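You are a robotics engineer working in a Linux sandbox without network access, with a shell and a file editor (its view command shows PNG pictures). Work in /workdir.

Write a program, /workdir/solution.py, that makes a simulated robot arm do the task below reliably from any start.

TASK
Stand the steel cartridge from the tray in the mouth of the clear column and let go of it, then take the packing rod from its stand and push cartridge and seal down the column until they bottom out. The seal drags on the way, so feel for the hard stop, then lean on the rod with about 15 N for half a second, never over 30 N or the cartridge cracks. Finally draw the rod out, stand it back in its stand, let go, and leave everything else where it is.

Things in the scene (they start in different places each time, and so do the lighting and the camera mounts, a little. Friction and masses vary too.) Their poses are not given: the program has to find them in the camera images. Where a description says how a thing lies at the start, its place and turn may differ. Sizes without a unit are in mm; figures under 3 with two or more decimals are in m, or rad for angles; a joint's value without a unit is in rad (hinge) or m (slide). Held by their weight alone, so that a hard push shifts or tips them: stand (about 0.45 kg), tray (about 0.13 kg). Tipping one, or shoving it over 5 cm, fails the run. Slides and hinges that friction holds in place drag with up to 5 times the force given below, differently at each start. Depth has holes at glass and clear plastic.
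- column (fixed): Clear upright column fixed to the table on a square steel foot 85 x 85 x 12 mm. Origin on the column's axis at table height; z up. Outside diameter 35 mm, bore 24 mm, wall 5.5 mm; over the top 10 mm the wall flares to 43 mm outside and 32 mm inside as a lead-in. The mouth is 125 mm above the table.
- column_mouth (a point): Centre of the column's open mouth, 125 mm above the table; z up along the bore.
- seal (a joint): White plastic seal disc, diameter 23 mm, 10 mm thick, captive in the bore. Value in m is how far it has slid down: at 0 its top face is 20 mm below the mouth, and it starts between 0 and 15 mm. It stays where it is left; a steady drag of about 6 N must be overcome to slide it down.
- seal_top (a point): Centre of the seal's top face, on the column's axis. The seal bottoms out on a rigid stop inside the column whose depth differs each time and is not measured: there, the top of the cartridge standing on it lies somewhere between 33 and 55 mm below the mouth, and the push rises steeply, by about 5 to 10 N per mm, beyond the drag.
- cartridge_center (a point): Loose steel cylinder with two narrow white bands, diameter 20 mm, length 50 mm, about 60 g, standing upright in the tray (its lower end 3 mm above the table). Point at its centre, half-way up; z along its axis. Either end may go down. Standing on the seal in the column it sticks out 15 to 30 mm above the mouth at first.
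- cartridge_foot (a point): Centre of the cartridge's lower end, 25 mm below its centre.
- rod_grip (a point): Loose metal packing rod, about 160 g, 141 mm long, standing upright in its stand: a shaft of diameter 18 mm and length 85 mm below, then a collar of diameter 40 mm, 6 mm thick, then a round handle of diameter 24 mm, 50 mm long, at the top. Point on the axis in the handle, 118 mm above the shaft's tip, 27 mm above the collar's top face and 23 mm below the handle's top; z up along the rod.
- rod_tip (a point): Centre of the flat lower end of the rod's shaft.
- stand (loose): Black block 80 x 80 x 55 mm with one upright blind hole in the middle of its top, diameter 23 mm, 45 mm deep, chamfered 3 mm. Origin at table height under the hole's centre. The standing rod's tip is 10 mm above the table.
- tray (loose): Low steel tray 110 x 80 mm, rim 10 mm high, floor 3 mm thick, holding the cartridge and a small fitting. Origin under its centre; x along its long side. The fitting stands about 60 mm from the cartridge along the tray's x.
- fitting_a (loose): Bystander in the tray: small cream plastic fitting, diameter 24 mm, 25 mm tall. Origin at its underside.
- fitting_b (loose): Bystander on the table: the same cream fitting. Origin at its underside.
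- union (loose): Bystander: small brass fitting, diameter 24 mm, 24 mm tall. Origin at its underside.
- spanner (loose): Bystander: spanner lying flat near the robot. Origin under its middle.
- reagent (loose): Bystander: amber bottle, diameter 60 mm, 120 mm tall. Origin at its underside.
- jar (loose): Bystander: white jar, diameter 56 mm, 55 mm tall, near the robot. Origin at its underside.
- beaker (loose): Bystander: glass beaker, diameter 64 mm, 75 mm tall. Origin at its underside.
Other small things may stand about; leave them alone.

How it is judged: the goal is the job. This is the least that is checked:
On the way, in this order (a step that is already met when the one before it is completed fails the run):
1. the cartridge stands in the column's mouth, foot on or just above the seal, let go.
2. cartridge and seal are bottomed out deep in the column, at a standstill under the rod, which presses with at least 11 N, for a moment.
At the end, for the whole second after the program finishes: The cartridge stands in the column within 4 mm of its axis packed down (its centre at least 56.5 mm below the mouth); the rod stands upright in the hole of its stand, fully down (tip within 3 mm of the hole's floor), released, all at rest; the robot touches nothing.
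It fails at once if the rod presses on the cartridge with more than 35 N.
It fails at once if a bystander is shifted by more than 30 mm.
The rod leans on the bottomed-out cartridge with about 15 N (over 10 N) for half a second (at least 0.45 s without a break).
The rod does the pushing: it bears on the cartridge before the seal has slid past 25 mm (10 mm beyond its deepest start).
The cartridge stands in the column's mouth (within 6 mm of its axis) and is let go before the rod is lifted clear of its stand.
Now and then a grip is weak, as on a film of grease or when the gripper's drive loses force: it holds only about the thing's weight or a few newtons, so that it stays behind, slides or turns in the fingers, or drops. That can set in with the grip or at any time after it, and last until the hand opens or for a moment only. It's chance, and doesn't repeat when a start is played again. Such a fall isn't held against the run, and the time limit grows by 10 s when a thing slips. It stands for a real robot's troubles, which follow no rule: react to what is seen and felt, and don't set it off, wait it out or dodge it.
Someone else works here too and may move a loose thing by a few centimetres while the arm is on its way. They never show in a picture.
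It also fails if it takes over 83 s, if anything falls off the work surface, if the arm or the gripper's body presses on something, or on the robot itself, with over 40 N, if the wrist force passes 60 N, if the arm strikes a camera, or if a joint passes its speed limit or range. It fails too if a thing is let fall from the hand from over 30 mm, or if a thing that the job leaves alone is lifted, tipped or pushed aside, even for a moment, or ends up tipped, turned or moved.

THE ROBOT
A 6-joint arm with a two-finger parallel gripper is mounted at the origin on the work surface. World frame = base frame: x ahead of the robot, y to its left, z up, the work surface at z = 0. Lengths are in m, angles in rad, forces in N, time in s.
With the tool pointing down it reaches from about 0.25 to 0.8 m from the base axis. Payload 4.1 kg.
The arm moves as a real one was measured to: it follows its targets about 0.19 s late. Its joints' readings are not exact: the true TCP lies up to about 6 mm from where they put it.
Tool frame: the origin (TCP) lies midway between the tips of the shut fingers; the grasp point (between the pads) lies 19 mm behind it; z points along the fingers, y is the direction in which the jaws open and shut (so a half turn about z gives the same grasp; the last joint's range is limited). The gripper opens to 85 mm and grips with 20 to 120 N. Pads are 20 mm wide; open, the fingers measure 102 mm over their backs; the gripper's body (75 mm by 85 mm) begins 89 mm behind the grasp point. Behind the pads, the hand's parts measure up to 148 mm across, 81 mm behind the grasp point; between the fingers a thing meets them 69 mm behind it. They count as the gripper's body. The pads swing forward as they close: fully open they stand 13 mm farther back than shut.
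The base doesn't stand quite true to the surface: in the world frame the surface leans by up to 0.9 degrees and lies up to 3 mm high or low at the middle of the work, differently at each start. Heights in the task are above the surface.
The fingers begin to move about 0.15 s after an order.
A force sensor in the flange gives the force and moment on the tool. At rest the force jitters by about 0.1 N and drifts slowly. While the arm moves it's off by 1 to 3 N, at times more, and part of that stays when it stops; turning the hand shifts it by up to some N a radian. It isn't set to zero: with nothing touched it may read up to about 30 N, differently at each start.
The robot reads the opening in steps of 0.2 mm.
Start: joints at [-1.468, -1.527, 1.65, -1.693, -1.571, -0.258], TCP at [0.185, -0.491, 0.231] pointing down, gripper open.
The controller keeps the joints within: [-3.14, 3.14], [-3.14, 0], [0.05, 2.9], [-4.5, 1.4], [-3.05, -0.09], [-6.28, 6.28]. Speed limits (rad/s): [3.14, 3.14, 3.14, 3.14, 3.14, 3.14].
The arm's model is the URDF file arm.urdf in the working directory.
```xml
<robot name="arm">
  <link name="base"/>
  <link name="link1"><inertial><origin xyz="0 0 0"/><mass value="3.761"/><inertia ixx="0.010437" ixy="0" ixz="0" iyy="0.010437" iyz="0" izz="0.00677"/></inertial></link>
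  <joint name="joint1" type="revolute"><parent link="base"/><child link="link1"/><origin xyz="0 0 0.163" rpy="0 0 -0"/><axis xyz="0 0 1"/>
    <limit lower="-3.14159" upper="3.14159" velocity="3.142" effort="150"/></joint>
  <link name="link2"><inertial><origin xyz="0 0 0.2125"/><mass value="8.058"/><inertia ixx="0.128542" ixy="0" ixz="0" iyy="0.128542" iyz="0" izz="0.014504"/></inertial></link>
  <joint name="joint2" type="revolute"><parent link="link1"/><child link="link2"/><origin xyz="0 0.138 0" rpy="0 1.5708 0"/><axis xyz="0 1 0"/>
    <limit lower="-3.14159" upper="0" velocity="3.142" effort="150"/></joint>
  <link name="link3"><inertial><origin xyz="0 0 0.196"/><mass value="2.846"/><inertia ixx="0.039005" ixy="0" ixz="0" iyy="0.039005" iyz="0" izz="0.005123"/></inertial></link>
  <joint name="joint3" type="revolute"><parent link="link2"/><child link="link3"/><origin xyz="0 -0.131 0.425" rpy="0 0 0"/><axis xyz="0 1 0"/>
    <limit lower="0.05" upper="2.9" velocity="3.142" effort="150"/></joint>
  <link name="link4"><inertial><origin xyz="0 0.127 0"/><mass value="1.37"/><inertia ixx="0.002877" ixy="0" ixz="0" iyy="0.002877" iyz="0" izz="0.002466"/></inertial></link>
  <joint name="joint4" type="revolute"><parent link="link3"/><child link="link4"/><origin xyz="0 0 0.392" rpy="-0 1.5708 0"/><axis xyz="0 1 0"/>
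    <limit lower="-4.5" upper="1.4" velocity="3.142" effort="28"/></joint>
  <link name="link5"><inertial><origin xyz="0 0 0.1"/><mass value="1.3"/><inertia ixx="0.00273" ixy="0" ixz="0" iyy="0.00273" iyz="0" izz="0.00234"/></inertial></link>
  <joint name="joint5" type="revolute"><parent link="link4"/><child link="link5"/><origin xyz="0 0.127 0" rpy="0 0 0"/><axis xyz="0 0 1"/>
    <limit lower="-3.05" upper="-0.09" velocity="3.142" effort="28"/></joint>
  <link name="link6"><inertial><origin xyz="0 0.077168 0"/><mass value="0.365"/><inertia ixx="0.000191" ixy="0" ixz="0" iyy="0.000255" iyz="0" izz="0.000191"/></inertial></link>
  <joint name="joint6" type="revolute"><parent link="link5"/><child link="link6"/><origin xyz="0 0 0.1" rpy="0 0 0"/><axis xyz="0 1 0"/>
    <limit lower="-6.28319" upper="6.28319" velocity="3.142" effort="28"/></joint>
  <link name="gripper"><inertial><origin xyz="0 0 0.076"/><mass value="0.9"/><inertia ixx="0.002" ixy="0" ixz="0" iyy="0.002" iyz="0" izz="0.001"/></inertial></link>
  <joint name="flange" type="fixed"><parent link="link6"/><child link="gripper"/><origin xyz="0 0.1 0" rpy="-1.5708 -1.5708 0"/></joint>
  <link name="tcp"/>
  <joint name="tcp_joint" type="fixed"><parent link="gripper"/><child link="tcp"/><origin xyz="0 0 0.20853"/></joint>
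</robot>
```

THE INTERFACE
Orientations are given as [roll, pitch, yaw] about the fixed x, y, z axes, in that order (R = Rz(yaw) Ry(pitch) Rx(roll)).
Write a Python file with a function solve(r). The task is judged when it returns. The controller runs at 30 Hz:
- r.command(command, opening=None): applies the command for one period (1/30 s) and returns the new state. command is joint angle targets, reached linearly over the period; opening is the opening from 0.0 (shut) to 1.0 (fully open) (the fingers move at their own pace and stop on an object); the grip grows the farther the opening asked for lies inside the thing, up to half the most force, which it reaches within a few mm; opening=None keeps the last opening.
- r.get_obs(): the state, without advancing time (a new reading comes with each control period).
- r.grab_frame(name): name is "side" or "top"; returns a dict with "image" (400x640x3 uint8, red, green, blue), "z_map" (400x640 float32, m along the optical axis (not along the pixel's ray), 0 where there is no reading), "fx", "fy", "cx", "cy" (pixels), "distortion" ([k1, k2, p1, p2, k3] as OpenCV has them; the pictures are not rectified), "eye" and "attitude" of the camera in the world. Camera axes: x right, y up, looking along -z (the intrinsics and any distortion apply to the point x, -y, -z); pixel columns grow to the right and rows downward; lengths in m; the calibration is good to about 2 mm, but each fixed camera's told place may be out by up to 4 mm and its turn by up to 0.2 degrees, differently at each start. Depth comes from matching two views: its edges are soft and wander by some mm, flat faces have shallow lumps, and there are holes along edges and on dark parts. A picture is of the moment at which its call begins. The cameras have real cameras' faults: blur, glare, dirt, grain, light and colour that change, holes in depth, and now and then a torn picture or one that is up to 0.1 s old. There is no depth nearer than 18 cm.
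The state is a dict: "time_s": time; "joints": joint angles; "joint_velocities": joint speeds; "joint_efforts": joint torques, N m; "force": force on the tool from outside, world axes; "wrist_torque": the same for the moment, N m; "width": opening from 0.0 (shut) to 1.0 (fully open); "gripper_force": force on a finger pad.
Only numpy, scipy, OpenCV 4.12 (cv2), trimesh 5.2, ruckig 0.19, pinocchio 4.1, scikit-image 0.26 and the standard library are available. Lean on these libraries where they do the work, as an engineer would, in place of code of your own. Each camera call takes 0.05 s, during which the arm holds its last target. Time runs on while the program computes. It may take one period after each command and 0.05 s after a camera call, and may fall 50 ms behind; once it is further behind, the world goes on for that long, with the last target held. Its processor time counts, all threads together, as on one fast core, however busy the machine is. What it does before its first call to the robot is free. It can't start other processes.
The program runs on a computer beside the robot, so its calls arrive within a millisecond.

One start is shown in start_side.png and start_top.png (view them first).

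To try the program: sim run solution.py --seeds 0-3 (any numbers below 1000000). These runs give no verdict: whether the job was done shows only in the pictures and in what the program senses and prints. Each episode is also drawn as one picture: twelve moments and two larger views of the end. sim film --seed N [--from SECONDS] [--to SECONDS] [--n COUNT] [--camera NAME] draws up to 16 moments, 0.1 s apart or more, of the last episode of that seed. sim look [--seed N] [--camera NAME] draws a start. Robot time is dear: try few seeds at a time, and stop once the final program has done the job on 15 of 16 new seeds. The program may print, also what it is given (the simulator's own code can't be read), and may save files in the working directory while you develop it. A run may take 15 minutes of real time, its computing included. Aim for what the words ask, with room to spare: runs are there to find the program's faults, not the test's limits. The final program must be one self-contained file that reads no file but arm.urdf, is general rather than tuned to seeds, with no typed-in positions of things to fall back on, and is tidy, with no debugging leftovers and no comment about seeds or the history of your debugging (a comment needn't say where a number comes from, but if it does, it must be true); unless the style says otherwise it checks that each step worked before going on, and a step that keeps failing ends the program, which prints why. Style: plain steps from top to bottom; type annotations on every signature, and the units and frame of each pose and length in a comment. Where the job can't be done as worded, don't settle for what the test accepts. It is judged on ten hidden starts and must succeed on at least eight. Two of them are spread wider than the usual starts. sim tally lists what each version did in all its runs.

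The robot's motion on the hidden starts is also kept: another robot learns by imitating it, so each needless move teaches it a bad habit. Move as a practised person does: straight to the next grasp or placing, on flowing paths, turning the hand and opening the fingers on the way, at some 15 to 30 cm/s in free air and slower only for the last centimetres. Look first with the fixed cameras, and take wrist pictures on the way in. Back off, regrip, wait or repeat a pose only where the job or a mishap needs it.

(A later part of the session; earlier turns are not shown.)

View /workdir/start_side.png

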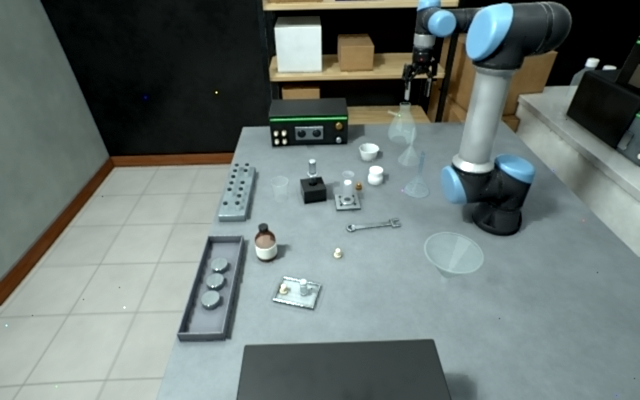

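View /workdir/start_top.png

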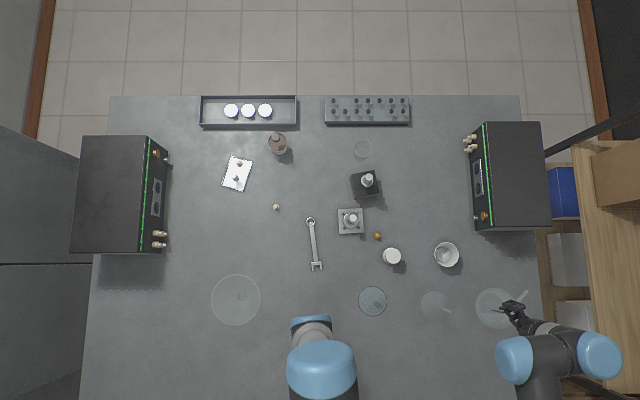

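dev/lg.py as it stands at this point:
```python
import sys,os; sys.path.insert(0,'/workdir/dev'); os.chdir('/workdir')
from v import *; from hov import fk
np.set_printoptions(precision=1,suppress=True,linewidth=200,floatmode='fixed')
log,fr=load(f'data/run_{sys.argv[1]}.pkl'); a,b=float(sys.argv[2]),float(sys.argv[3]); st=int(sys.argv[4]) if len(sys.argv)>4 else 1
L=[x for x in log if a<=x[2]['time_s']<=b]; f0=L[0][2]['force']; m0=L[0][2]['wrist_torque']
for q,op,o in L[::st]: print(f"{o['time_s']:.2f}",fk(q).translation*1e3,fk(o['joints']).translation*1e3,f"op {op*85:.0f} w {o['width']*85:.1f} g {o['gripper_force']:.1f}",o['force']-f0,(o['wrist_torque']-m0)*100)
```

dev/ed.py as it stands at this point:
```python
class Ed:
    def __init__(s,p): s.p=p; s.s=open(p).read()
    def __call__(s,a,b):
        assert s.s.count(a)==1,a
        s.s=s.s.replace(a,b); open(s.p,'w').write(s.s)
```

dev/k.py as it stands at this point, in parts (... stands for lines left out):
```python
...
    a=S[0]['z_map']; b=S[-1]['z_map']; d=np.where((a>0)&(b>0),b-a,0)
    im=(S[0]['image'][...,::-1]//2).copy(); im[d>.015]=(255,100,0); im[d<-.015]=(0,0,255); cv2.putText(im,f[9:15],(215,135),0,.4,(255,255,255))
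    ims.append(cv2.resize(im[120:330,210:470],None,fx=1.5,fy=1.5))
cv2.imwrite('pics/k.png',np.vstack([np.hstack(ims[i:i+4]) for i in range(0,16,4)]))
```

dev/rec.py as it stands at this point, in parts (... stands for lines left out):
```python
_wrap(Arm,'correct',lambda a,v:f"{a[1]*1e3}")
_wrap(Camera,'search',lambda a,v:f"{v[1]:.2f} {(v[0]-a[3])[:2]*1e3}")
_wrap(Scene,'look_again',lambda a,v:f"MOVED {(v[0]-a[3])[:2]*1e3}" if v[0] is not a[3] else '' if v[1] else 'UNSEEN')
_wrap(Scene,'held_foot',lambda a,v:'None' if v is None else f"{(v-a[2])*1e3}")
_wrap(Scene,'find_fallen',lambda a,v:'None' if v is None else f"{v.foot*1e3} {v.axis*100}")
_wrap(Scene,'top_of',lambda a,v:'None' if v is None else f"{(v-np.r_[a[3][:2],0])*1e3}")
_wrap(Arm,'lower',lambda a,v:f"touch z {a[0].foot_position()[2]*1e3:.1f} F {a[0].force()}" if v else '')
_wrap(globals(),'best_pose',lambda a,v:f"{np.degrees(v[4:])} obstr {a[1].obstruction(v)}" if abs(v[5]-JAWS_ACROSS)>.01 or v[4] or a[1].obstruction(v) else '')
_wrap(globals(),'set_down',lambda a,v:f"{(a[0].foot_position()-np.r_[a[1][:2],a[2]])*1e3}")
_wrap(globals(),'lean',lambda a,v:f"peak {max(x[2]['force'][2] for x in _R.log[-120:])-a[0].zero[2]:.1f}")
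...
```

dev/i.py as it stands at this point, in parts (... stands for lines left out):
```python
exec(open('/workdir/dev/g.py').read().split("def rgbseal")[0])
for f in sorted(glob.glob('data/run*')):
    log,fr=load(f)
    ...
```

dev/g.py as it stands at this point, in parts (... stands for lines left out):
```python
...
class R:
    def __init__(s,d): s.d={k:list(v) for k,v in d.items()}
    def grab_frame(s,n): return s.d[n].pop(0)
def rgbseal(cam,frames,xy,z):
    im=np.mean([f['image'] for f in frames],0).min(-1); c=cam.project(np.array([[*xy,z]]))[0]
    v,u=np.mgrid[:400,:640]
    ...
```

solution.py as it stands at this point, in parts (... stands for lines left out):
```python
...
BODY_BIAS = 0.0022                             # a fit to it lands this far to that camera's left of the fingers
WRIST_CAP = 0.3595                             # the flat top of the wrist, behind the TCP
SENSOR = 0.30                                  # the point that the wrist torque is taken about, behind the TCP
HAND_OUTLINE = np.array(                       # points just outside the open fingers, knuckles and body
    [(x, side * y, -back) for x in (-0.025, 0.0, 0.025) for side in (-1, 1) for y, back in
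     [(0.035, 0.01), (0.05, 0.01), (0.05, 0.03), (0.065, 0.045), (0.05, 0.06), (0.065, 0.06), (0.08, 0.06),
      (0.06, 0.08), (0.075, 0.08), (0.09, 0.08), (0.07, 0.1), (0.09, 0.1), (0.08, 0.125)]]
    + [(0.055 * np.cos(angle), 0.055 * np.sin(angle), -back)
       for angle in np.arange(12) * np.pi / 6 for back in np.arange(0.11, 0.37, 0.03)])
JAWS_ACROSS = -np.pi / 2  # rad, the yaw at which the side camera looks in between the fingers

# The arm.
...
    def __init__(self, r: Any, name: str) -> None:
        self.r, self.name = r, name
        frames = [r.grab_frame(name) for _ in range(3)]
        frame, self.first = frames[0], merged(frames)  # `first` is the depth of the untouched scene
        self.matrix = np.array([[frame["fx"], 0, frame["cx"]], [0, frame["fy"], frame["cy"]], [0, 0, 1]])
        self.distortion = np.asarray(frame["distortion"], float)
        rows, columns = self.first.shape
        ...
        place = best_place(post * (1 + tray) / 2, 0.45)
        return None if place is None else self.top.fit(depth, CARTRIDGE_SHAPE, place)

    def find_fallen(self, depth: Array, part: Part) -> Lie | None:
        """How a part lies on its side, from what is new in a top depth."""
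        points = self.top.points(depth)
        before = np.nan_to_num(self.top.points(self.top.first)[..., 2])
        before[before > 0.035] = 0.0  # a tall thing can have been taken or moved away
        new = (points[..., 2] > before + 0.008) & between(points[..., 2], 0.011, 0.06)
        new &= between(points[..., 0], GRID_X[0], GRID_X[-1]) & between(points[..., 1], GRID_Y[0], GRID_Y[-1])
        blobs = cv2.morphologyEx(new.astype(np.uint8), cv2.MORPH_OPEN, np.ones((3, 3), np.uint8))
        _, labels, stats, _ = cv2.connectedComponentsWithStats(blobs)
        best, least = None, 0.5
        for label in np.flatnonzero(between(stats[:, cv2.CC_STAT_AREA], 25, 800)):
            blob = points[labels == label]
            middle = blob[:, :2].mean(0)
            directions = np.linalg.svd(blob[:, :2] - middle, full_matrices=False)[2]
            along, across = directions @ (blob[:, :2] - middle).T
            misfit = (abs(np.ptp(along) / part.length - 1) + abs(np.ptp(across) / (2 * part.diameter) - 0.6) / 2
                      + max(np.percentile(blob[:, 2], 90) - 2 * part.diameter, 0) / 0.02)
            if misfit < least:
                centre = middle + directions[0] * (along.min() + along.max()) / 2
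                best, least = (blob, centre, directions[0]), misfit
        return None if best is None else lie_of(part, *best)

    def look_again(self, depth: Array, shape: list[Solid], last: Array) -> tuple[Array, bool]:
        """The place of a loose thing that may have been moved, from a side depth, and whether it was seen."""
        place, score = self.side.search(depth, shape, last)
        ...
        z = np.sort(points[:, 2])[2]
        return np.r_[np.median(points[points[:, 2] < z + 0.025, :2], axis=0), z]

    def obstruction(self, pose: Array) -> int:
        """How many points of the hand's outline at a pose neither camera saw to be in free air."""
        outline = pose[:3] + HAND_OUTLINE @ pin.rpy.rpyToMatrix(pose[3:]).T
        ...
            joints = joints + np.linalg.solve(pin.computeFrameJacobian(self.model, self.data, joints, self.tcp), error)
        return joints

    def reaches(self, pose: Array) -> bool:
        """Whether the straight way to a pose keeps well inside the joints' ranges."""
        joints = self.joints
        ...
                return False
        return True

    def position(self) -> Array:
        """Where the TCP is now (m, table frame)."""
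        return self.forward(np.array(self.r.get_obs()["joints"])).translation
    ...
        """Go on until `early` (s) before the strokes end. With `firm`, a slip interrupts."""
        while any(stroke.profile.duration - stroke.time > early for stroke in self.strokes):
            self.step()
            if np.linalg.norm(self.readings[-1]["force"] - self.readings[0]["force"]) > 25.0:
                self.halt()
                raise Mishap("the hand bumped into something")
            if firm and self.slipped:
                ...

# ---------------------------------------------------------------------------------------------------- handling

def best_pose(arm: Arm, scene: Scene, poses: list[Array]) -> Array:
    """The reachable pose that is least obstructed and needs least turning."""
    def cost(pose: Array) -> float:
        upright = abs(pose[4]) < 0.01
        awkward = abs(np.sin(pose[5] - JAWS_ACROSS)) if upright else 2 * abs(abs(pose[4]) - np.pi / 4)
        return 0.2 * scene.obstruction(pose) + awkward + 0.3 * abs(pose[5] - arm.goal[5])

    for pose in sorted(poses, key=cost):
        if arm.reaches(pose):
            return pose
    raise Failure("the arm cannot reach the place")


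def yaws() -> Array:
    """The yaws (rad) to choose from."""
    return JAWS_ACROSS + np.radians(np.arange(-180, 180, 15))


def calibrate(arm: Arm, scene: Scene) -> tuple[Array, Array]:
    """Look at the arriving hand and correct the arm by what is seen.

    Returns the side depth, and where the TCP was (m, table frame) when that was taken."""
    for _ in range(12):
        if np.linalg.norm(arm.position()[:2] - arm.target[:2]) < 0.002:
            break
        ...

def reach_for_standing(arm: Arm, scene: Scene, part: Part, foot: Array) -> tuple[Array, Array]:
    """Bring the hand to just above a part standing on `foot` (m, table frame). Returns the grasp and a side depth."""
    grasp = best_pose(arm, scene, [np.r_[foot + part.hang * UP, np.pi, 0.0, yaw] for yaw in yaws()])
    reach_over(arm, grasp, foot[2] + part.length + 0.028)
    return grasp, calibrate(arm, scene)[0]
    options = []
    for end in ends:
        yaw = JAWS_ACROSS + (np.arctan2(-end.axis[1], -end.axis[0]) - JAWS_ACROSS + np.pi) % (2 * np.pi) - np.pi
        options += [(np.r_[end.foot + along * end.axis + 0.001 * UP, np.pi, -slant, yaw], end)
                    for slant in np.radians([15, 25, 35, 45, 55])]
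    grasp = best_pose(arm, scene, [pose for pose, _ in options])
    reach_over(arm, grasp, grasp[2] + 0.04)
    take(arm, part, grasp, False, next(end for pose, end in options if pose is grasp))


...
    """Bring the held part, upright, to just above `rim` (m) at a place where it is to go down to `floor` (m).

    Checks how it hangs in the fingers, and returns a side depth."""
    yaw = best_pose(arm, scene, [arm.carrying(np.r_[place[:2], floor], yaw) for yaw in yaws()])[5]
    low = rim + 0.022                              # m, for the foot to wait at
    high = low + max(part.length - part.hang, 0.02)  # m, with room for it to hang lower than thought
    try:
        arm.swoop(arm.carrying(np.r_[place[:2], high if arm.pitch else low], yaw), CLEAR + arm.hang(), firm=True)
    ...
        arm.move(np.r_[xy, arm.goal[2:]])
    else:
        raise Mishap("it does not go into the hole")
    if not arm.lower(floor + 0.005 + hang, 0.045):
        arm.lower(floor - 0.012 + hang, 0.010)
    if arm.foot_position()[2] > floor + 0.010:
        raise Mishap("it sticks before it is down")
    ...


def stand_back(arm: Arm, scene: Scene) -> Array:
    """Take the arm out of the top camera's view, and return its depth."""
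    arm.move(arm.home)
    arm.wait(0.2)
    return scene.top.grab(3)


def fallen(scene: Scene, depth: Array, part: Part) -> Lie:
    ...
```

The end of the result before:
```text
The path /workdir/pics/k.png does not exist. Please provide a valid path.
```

```bash
cd /workdir; sed -i "s/^cv2.imwrite/ims+=[ims[0]*0]*(16-len(ims))\ncv2.imwrite/" dev/k.py; python dev/k.py; python dev/lg.py 325446 24.6 26 2; python dev/lg.py 325446 28.4 29.5 2
```

View /workdir/pics/k.png

View /workdir/pics/film_27_14.png

View /workdir/pics/film_27_15.png

View /workdir/pics/film_25_12.png

```text
24.60 [697.5 -66.5 152.8] [697.5 -66.4 155.8] op 0 w 14.8 g 60.2 [0.0 0.0 0.0] [0.0 0.0 0.0]
24.67 [697.4 -66.1 152.5] [697.6 -66.2 154.7] op 0 w 14.8 g 60.1 [ 0.6  1.4 -0.9] [-15.0  -0.5  -1.9]
24.73 [697.4 -65.5 152.3] [697.5 -66.0 153.7] op 0 w 14.8 g 60.1 [ 0.9  1.5 -0.6] [-16.1   4.8   2.0]
24.80 [697.3 -64.9 152.0] [697.4 -65.7 153.0] op 0 w 14.8 g 60.1 [ 0.7  0.4 -1.2] [-46.2   4.3  -6.3]
24.87 [697.3 -64.6 151.7] [697.4 -65.4 152.6] op 0 w 14.8 g 60.2 [ 0.2 -1.2 -1.6] [-89.6   4.8 -16.2]
24.93 [697.3 -64.6 150.2] [697.3 -65.2 152.2] op 0 w 14.8 g 60.3 [ 0.8 -2.3 -2.5] [-125.8    5.2  -24.4]
25.00 [697.4 -64.6 147.2] [697.3 -64.9 151.6] op 0 w 14.8 g 60.3 [ 0.7 -2.2 -2.5] [-126.6    5.3  -22.9]
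25.07 [697.4 -64.6 144.2] [697.4 -64.8 150.2] op 0 w 14.8 g 60.3 [ 0.0 -2.8 -3.2] [-122.3    5.6  -26.0]
25.13 [697.4 -64.6 141.2] [697.4 -64.7 148.1] op 0 w 14.8 g 60.3 [ 0.3 -2.2 -2.4] [-126.9    5.4  -26.7]
25.20 [697.5 -64.6 138.2] [697.4 -64.7 145.6] op 0 w 14.8 g 60.3 [ 0.4 -2.4 -3.1] [-125.4    4.3  -29.3]
25.27 [697.5 -64.7 135.2] [697.4 -64.7 142.8] op 0 w 14.8 g 60.3 [ 0.1 -2.3 -2.8] [-124.0    5.3  -26.6]
25.33 [697.5 -64.7 132.2] [697.4 -64.7 139.9] op 0 w 14.8 g 60.3 [-0.2 -3.2 -2.9] [-123.3    4.4  -30.5]
25.40 [697.5 -64.6 138.6] [697.9 -64.6 137.8] op 0 w 14.8 g 74.4 [-6.3 -4.8 19.0] [267.7   9.3  80.2]
25.47 [697.5 -64.6 137.6] [698.1 -64.7 137.8] op 0 w 14.8 g 76.3 [-8.9 -4.1 20.1] [302.2  65.0 140.5]
25.53 [697.5 -64.6 138.2] [697.9 -64.7 138.2] op 0 w 14.8 g 71.3 [-5.0 -2.8 11.0] [147.4  32.9  73.7]
25.60 [697.4 -64.6 140.7] [697.8 -64.7 138.5] op 0 w 14.8 g 68.6 [-3.0 -2.7  7.4] [68.2 15.4 37.3]
25.67 [697.4 -64.6 146.0] [697.6 -64.7 139.0] op 0 w 14.8 g 63.2 [-2.0 -1.5  1.1] [-53.4  13.8   2.3]
25.73 [697.3 -64.5 154.6] [697.3 -64.6 140.6] op 0 w 14.8 g 60.3 [-0.0 -2.1 -4.2] [-135.7    9.8  -26.1]
25.80 [697.2 -64.5 165.5] [697.2 -64.6 144.8] op 0 w 14.8 g 60.3 [ 0.2 -2.1 -3.5] [-132.4   10.4  -23.8]
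25.87 [697.1 -64.6 177.5] [697.2 -64.6 151.6] op 0 w 14.8 g 60.3 [ 0.2 -1.8 -3.9] [-131.9    6.6  -25.6]
25.93 [697.0 -65.5 189.3] [697.2 -64.6 160.6] op 0 w 14.8 g 60.3 [-0.1 -1.7 -3.6] [-128.0    7.3  -27.6]
26.00 [697.0 -66.4 199.8] [697.2 -64.9 171.0] op 0 w 14.8 g 60.3 [ 0.7 -2.1 -3.9] [-125.1    7.4  -22.2]
28.40 [697.4 -66.0 152.8] [697.6 -66.2 154.8] op 0 w 14.8 g 60.1 [0.0 0.0 0.0] [0.0 0.0 0.0]
28.47 [697.4 -65.3 152.5] [697.5 -66.0 153.8] op 0 w 14.8 g 60.1 [-0.7 -0.2  0.7] [-1.2  8.9  6.0]
28.53 [697.4 -64.7 152.3] [697.4 -65.7 153.3] op 0 w 14.8 g 60.1 [-0.9 -0.8  0.2] [-37.9   9.2  -2.2]
28.60 [697.3 -64.3 151.9] [697.4 -65.3 152.8] op 0 w 14.8 g 60.2 [ 0.1 -2.6 -0.0] [-83.3   9.4 -10.7]
28.67 [697.3 -64.3 150.4] [697.4 -65.0 152.4] op 0 w 14.8 g 60.3 [-0.3 -3.6 -0.0] [-111.7   10.1  -15.3]
28.73 [697.4 -64.3 147.4] [697.3 -64.7 151.8] op 0 w 14.8 g 60.3 [-0.4 -3.6 -0.1] [-108.3    7.8  -17.8]
28.80 [697.4 -64.3 144.4] [697.4 -64.5 150.5] op 0 w 14.8 g 60.3 [-0.1 -3.5  0.4] [-106.9    9.7  -18.4]
28.87 [697.4 -64.4 141.4] [697.4 -64.4 148.4] op 0 w 14.8 g 60.3 [-0.3 -2.9 -0.2] [-110.8   10.4  -17.7]
28.93 [697.5 -64.4 138.4] [697.4 -64.4 145.9] op 0 w 14.8 g 60.3 [-0.6 -3.7 -0.6] [-108.1    9.7  -17.5]
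29.00 [697.5 -64.4 135.4] [697.4 -64.4 143.1] op 0 w 14.8 g 60.3 [-0.3 -3.6 -0.1] [-109.2    9.5  -17.3]
29.07 [697.5 -64.4 132.4] [697.4 -64.4 140.2] op 0 w 14.8 g 60.3 [-0.3 -3.8 -0.4] [-111.3    8.6  -17.7]
29.13 [697.5 -64.4 131.8] [697.7 -64.3 137.9] op 0 w 14.8 g 72.4 [-8.3 -4.2 21.1] [297.5  67.8 144.0]
29.20 [697.5 -64.4 137.9] [698.1 -64.2 137.3] op 56 w 14.8 g 83.3 [-13.8  -5.1  32.1] [526.3 111.6 241.8]
29.27 [697.5 -64.4 137.9] [698.0 -64.2 137.8] op 56 w 14.8 g 77.4 [-9.1 -2.8 20.2] [319.8  85.4 166.1]
29.33 [697.5 -64.4 137.9] [697.8 -64.1 138.0] op 56 w 20.7 g 10.1 [-6.3 -0.0 10.7] [200.0  60.5 101.9]
29.40 [697.5 -64.4 137.9] [697.7 -63.9 138.5] op 56 w 30.2 g 8.4 [-9.7  0.6 16.4] [314.6  98.2 178.8]
29.47 [697.5 -64.4 137.9] [697.5 -63.9 138.3] op 56 w 40.3 g 1.0 [-3.9 -1.7  1.5] [-25.7  35.6  25.1]
```

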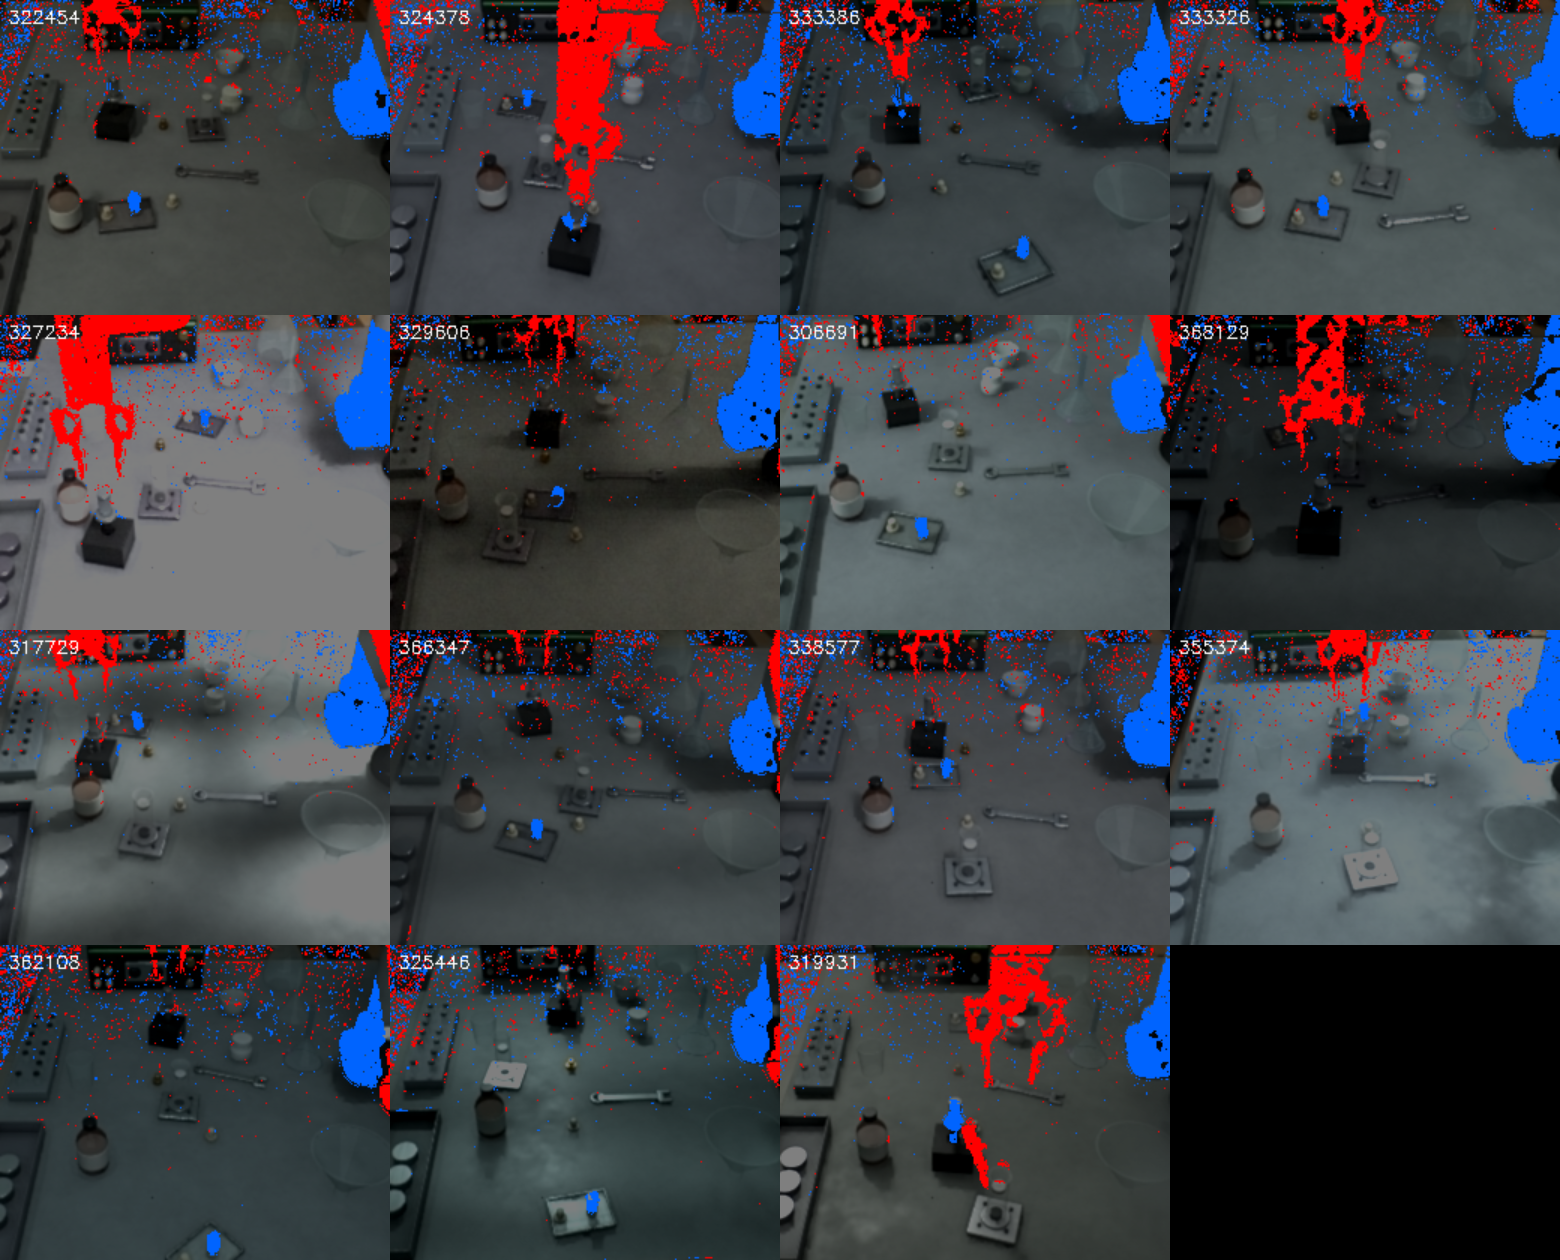

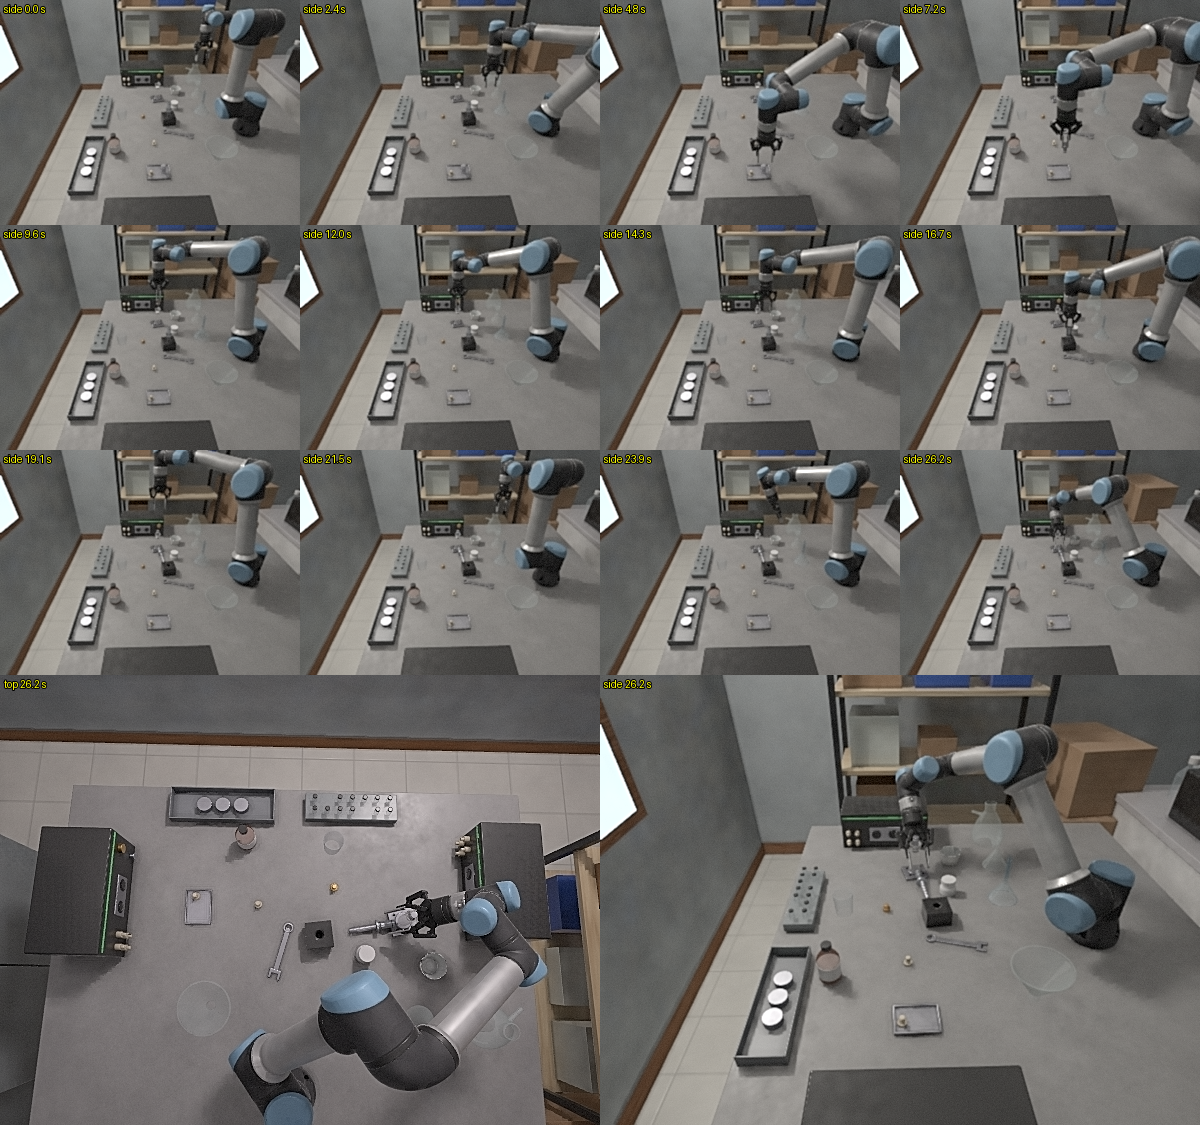

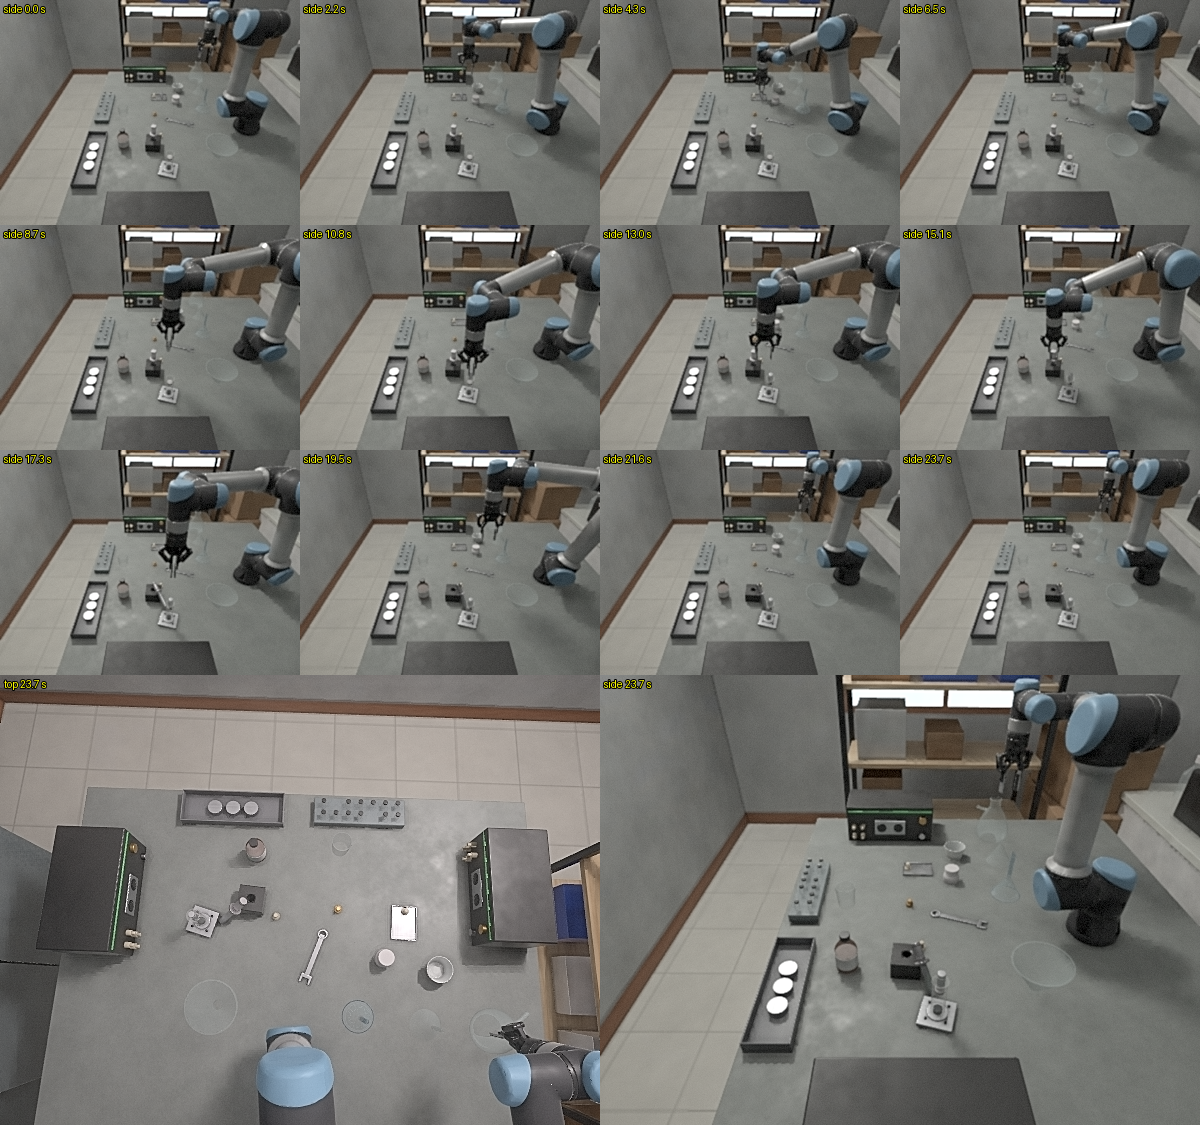

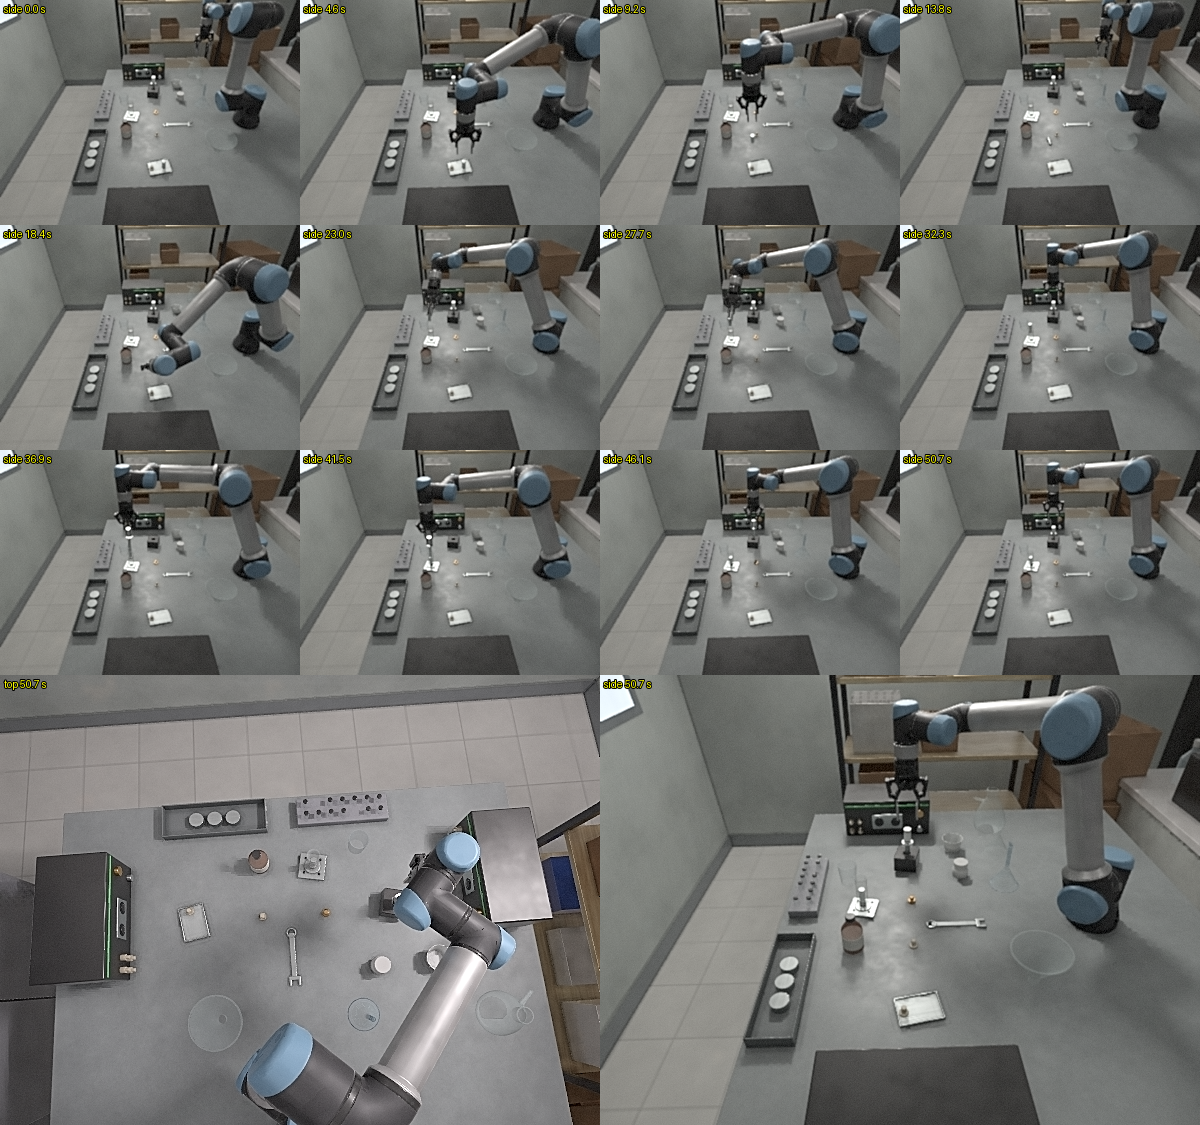

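```bash
cd /workdir; cat > dev/p3.py <<'E'
from ed import Ed
rep=Ed('/workdir/solution.py')
def cut(a,b,new):
    i=rep.s.index(a); j=rep.s.index(b,i); rep(rep.s[i:j],new)
cut("HAND_OUTLINE = np.array(","JAWS_ACROSS",'''HAND_OUTLINE = np.array(                       # points that span the open fingers, knuckles and body, with a margin
    [(x, side * y, -back) for back in np.arange(0.005, 0.13, 0.012) for x in (-0.022, 0.0, 0.022) for side in (-1, 1)
     for y in np.arange(np.interp(back, [0.03, 0.09], [0.048, 0.086]), 0.03 if back < 0.07 else 0.0, -0.013)]
    + [(0.053 * np.cos(angle), 0.053 * np.sin(angle), -back)
       for angle in np.arange(24) * np.pi / 12 for back in np.arange(0.10, 0.37, 0.015)])
WRIST_OUTLINE = np.array(                      # table axes: points under a wrist joint, from its centre
    [(x, y, -0.07) for x in np.linspace(-0.05, 0.05, 6) for y in np.linspace(-0.05, 0.05, 6)])
''')
rep('''        frame, self.first = frames[0], merged(frames)  # `first` is the depth of the untouched scene
''','''        frame = frames[0]
        self.first = merged(frames)  # depth of the untouched scene
        self.survey = self.first     # the latest depth with the arm out of the way
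''')
cut("    def find_fallen(","    def look_again(",'''    def find_fallen(self, depth: Array, part: Part) -> Lie | None:
        """How a part lies or leans, from what is new in a top depth."""
        points = self.top.points(depth)
        heights, before = np.nan_to_num(points[..., 2]), np.nan_to_num(self.top.points(self.top.first)[..., 2])
        new = between(heights, 0.011, ROD.length) & ~between(heights - before, -0.015, 0.008)
        new &= between(points[..., 0], GRID_X[0], GRID_X[-1]) & between(points[..., 1], GRID_Y[0], GRID_Y[-1])
        from_stand = (points[..., :2] - self.stand[:2]) @ pin.rpy.rpyToMatrix(0.0, 0.0, self.stand[2])[:2, :2]
        new &= (abs(from_stand).max(-1) > STAND_SHAPE[0].half + 0.004) | (heights > STAND_TOP + 0.007)
        ridge = heights > cv2.dilate(heights, np.ones((3, 3), np.uint8)) - 0.008  # clear of the soft edges
        blobs = cv2.morphologyEx(new.astype(np.uint8), cv2.MORPH_OPEN, np.ones((3, 3), np.uint8))
        count, labels = cv2.connectedComponents(blobs)
        best, least = None, 0.35
        for label in range(1, count):
            blob = points[(labels == label) & ridge]
            if len(blob) > 20:
                length, width, _ = np.ptp(blob @ main_axes(blob).T, axis=0)
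                misfit = abs(length / part.length - 1) + max(width / (2 * part.diameter) - 1, 0)
                if misfit < least:
                    best, least = blob, misfit
        return None if best is None else lie_of(part, best)

''')
cut("    def obstruction(","# ------",'''    def obstruction(self, outline: Array) -> int:
        """How many of the points (m, table frame), those near the table aside, no camera saw to be in free air."""
        outline = outline[outline[:, 2] > 0.02]
        free = self.top.sees_past(self.top.survey, outline) | self.side.sees_past(self.side.survey, outline)
        return int(np.sum(~free))


def main_axes(points: Array) -> Array:
    """The principal directions of some points, as rows, the longest first."""
    return np.linalg.svd(points - points.mean(0), full_matrices=False)[2]


def lie_of(part: Part, ridge: Array) -> Lie:
    """How a fallen part lies, from points (m, table frame) along its upper side."""
    axis = main_axes(ridge)[0]
    if part is CARTRIDGE and abs(axis[2]) < 0.2:  # too short to show a small slope
        axis = np.r_[axis[:2], 0.0] / np.linalg.norm(axis[:2])
    upward = (UP - axis[2] * axis) / np.linalg.norm(axis[:2])
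    middle = (np.min(ridge @ axis) + np.max(ridge @ axis)) / 2
    along, above = ridge @ axis - middle, ridge @ upward
    if part is CARTRIDGE:
        centre = ridge.mean(0) - along.mean() * axis + (np.percentile(above, 80) - above.mean() - 0.010) * upward
        centre[2] = max(centre[2], part.diameter / 2)
    else:  # the collar stands out most, and lies nearer the handle's end
        collar = np.median(along[above > np.percentile(above, 92)])
        radius = np.where((along - collar) * collar > 0, 0.012, 0.009)
        core = (ridge - 0.7 * radius[:, None] * upward)[abs(along - collar) > 0.012]
        centre, direction = core.mean(0) + (middle - core.mean(0) @ axis) * axis, main_axes(core)[0]
        axis = direction * np.sign(direction @ axis * collar)
    return Lie(centre - axis * part.length / 2, axis)


''')
cut("    def reaches(","    def position(",'''    def outline(self, pose: Array) -> Array | None:
        """Points (m, table frame) around the hand and wrist at a pose; None if the way there nears a joint limit."""
        joints = self.joints
        for waypoint in np.linspace(self.target, pose, 16):
            joints = self.inverse(waypoint, joints)
            if not np.all(between(joints, self.model.lowerPositionLimit + JOINT_MARGIN,
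                                  self.model.upperPositionLimit - JOINT_MARGIN)):
                return None
        hand = self.forward(joints)
        wrist = [self.table.actInv(self.data.oMi[joint]).translation + WRIST_OUTLINE for joint in (4, 5, 6)]
        return np.vstack([hand.translation + HAND_OUTLINE @ hand.rotation.T, *wrist])

''')
cut("def best_pose(","def calibrate(",'''def best_pose(arm: Arm, scene: Scene, poses: list[Array]) -> Array:
    """The first of the poses that is in reach and leaves the hand room, or else the least cramped one."""
    best, least = None, 15  # outline points
    for pose in poses:
        outline = arm.outline(pose)
        if outline is not None and (blocked := scene.obstruction(outline)) < least:
            best, least = pose, blocked
            if blocked <= 3:
                break
    if best is None:
        raise Failure("the hand has no room or no reach there")
    return best


def yaws(arm: Arm, upright: bool = True) -> list[float]:
    """The yaws (rad) to choose from: first those that need little turning and show an upright hand's jaws."""
    def cost(yaw: float) -> float:
        return upright * abs(np.sin(yaw - JAWS_ACROSS)) + 0.3 * abs(yaw - arm.goal[5])

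    return sorted(JAWS_ACROSS + np.radians(np.arange(-180, 180, 15)), key=cost)


''')
rep("np.pi, 0.0, yaw] for yaw in yaws()]","np.pi, 0.0, yaw] for yaw in yaws(arm)]")
rep('''    yaw = best_pose(arm, scene, [arm.carrying(np.r_[place[:2], floor], yaw) for yaw in yaws()])[5]
    low = rim + 0.022                              # m, for the foot to wait at
''','''    foot = np.r_[place[:2], floor]
    yaw = best_pose(arm, scene, [arm.carrying(foot, yaw) for yaw in yaws(arm, arm.pitch == 0.0)])[5]
    low = rim + 0.022                                # m, for the foot to wait at
''')
rep('''        options += [(np.r_[end.foot + along * end.axis + 0.001 * UP, np.pi, -slant, yaw], end)
                    for slant in np.radians([15, 25, 35, 45, 55])]
''','''        turn = np.arccos(end.axis[2])  # rad, to stand it up; best shared equally between picking and placing
        for slant in np.radians([0, 15, 25, 35, 45, 55]):
            pose = np.r_[end.foot + along * end.axis + 0.001 * UP, np.pi, -slant, yaw]
            options.append((abs(slant - turn / 2) + 0.1 * abs(yaw - arm.goal[5]), pose, end))
    options.sort(key=lambda option: option[0])
''')
rep("[pose for pose, _ in options]","[pose for _, pose, _ in options]")
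rep("next(end for pose, end in options","next(end for _, pose, end in options")
rep('''    if not arm.lower(floor + 0.005 + hang, 0.045):
''','''    floor = max(floor, rim + 0.02 * abs(np.sin(arm.pitch)) - hang)  # slanted fingers may meet the rim first
    if not arm.lower(floor + 0.005 + hang, 0.04):
''')
rep('''            if np.linalg.norm(self.readings[-1]["force"] - self.readings[0]["force"]) > 25.0:
''','''            jolt = self.readings[-1]["force"] - self.readings[0]["force"]  # N, world axes
            if max(np.linalg.norm(jolt[:2]), jolt[2]) > 22.0:
''')
rep('''    return scene.top.grab(3)
''','''    scene.side.survey, scene.top.survey = scene.side.grab(2), scene.top.grab(3)
    return scene.top.survey
''')
rep('"""Take the arm out of the top camera\'s view, and return its depth."""','"""Take the arm out of the way and survey the table. Returns the top depth."""')
rep=Ed('/workdir/dev/rec.py')
rep('''f"{np.degrees(v[4:])} obstr {a[1].obstruction(v)}" if abs(v[5]-JAWS_ACROSS)>.01 or v[4] or a[1].obstruction(v) else \'\'''','''f"{np.degrees(v[4:])}" if abs(v[5]-JAWS_ACROSS)>.01 or v[4] else \'\'''')
rep("_wrap(Scene,'held_foot'","_wrap(Scene,'obstruction',lambda a,v:f'{v}' if v else '')\n_wrap(Scene,'held_foot'")
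E
cd dev; python p3.py; cd ..; cat > dev/l.py <<'E'
exec(open('/workdir/dev/g.py').read().split("def rgbseal")[0])
import pinocchio as pin, time
M=pin.buildModelFromUrdf('arm.urdf'); print(len(S.HAND_OUTLINE))
rng=np.random.default_rng(0)
for f in sorted(glob.glob('data/run*'),key=os.path.getmtime):
    log,fr=load(f); r=R({n:[x[2] for x in fr[:6] if x[0]==n] for n in('top','side')}); r.get_obs=lambda:fr[0][1]
    sc=S.Scene(r); arm=S.Arm(r,M,sc.table); out=[]; t=time.time()
    for p,z in ((sc.cartridge,.039),(sc.column,sc.seal+.036),(sc.column,.17),(sc.stand,.11)):
        out.append([sc.obstruction(arm.outline(np.r_[p[:2],z,np.pi,0,S.JAWS_ACROSS+a])) for a in (0,.5,1.57)])
    print(f,out,round((time.time()-t)/12*1e3,1))
    sides=[(sc.table.actInv(fk(fr[k][1]['joints'])).translation,S.merged([fr[k][2],fr[k+1][2]])) for k in range(6,len(fr)-1) if fr[k][0]==fr[k+1][0]=='side']
    res=[]
    for tcp,d in sides:
        for sh,p,lo,hi in ((S.CARTRIDGE_SHAPE,sc.cartridge,.07,.11),(S.STAND_AND_ROD_SHAPE,sc.stand,.17,.2)):
            if np.linalg.norm(tcp[:2]-p[:2])<.015 and lo<tcp[2]<hi and len(res)<2:
                E=[];ok=0
                for a in range(8):
                    q=p.copy(); q[:2]+=.04*np.array([np.cos(a*.785),np.sin(a*.785)]); q[2:]+=rng.uniform(-.3,.3)
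                    v,s=sc.look_again(d,sh,q); ok+=s; E.append(np.linalg.norm((v-p)[:2])*1e3)
                res.append((ok,round(max(E),1)))
    print('    moved:',res)
    tops=[x[2] for x in fr[6:] if x[0]=='top' and abs(x[1]['joints'][0]+1.468)<.02]
    if tops:
        for part in (S.CARTRIDGE,S.ROD):
            for d in (tops[:3],tops[3:]):
                v=sc.find_fallen(S.merged(d),part); print('    ',part.name,None if v is None else (v.foot*1e3,v.axis*100))
E
OMP_NUM_THREADS=1 python dev/l.py
```

```text
750
data/run_322454.pkl [[1, 1, 1], [11, 10, 11], [11, 10, 11], [5, 6, 5]] 3.9
    moved: [(8, np.float64(1.3)), (8, np.float64(1.0))]
data/run_324378.pkl [[1, 0, 1], [3, 3, 3], [2, 4, 2], [0, 0, 0]] 2.7
    moved: [(8, np.float64(2.8)), (8, np.float64(2.1))]
data/run_333386.pkl [[0, 0, 0], [4, 6, 10], [2, 1, 3], [9, 8, 9]] 2.4
    moved: [(8, np.float64(0.5)), (8, np.float64(0.6))]
data/run_333326.pkl [[0, 0, 0], [3, 3, 3], [0, 0, 0], [2, 1, 2]] 4.2
    moved: [(8, np.float64(0.5)), (8, np.float64(0.6))]
data/run_327234.pkl [[0, 0, 0], [0, 0, 0], [2, 0, 2], [1, 1, 6]] 2.9
    moved: [(8, np.float64(6.0)), (8, np.float64(0.5))]
data/run_329606.pkl [[2, 3, 2], [5, 6, 5], [4, 3, 4], [1, 1, 1]] 4.4
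    moved: [(8, np.float64(1.2)), (8, np.float64(1.7))]
data/run_306691.pkl [[0, 0, 0], [5, 2, 4], [4, 4, 4], [1, 1, 1]] 2.5
    moved: [(8, np.float64(2.3)), (8, np.float64(1.0))]
data/run_368129.pkl [[0, 0, 0], [4, 5, 4], [3, 7, 3], [1, 1, 1]] 2.4
    moved: [(8, np.float64(4.3)), (8, np.float64(0.4))]
data/run_317729.pkl [[1, 2, 1], [0, 0, 0], [0, 0, 0], [2, 3, 2]] 3.2
    moved: [(8, np.float64(2.5)), (8, np.float64(0.5))]
data/run_366347.pkl [[0, 0, 0], [2, 1, 2], [2, 2, 2], [0, 0, 0]] 3.8
    moved: [(8, np.float64(0.6)), (8, np.float64(1.8))]
data/run_338577.pkl [[0, 0, 0], [0, 0, 0], [0, 0, 0], [4, 5, 4]] 2.5
    moved: [(8, np.float64(2.7)), (8, np.float64(2.2))]
data/run_355374.pkl [[0, 0, 0], [0, 0, 0], [1, 1, 1], [3, 1, 3]] 4.0
    moved: [(8, np.float64(4.7)), (8, np.float64(1.0))]
data/run_362108.pkl [[0, 0, 0], [1, 1, 1], [3, 2, 3], [2, 2, 3]] 2.5
    moved: [(8, np.float64(2.0)), (8, np.float64(1.4))]
     cartridge (array([552.0, 195.5,  10.0]), array([-64.3,  76.5,   0.0]))
     cartridge (array([551.8, 195.1,  10.0]), array([-63.2,  77.5,   0.0]))
     rod None
     rod None
data/run_325446.pkl [[0, 0, 0], [7, 7, 8], [14, 13, 8], [1, 1, 1]] 3.6
    moved: [(8, np.float64(2.2)), (8, np.float64(2.0))]
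     cartridge (array([592.4, 133.5,  10.0]), array([-18.1,  98.3,   0.0]))
     cartridge (array([593.9, 132.5,  10.0]), array([-23.6,  97.2,   0.0]))
     rod None
     rod None
data/run_319931.pkl [[0, 0, 0], [0, 0, 0], [0, 0, 0], [0, 0, 0]] 2.3
    moved: [(8, np.float64(5.0)), (8, np.float64(1.1))]
     cartridge None
     cartridge None
     rod (array([498.9, 252.3,   7.8]), array([ 34.0, -58.7,  73.5]))
     rod (array([498.5, 251.8,   8.7]), array([ 34.8, -58.5,  73.3]))
```

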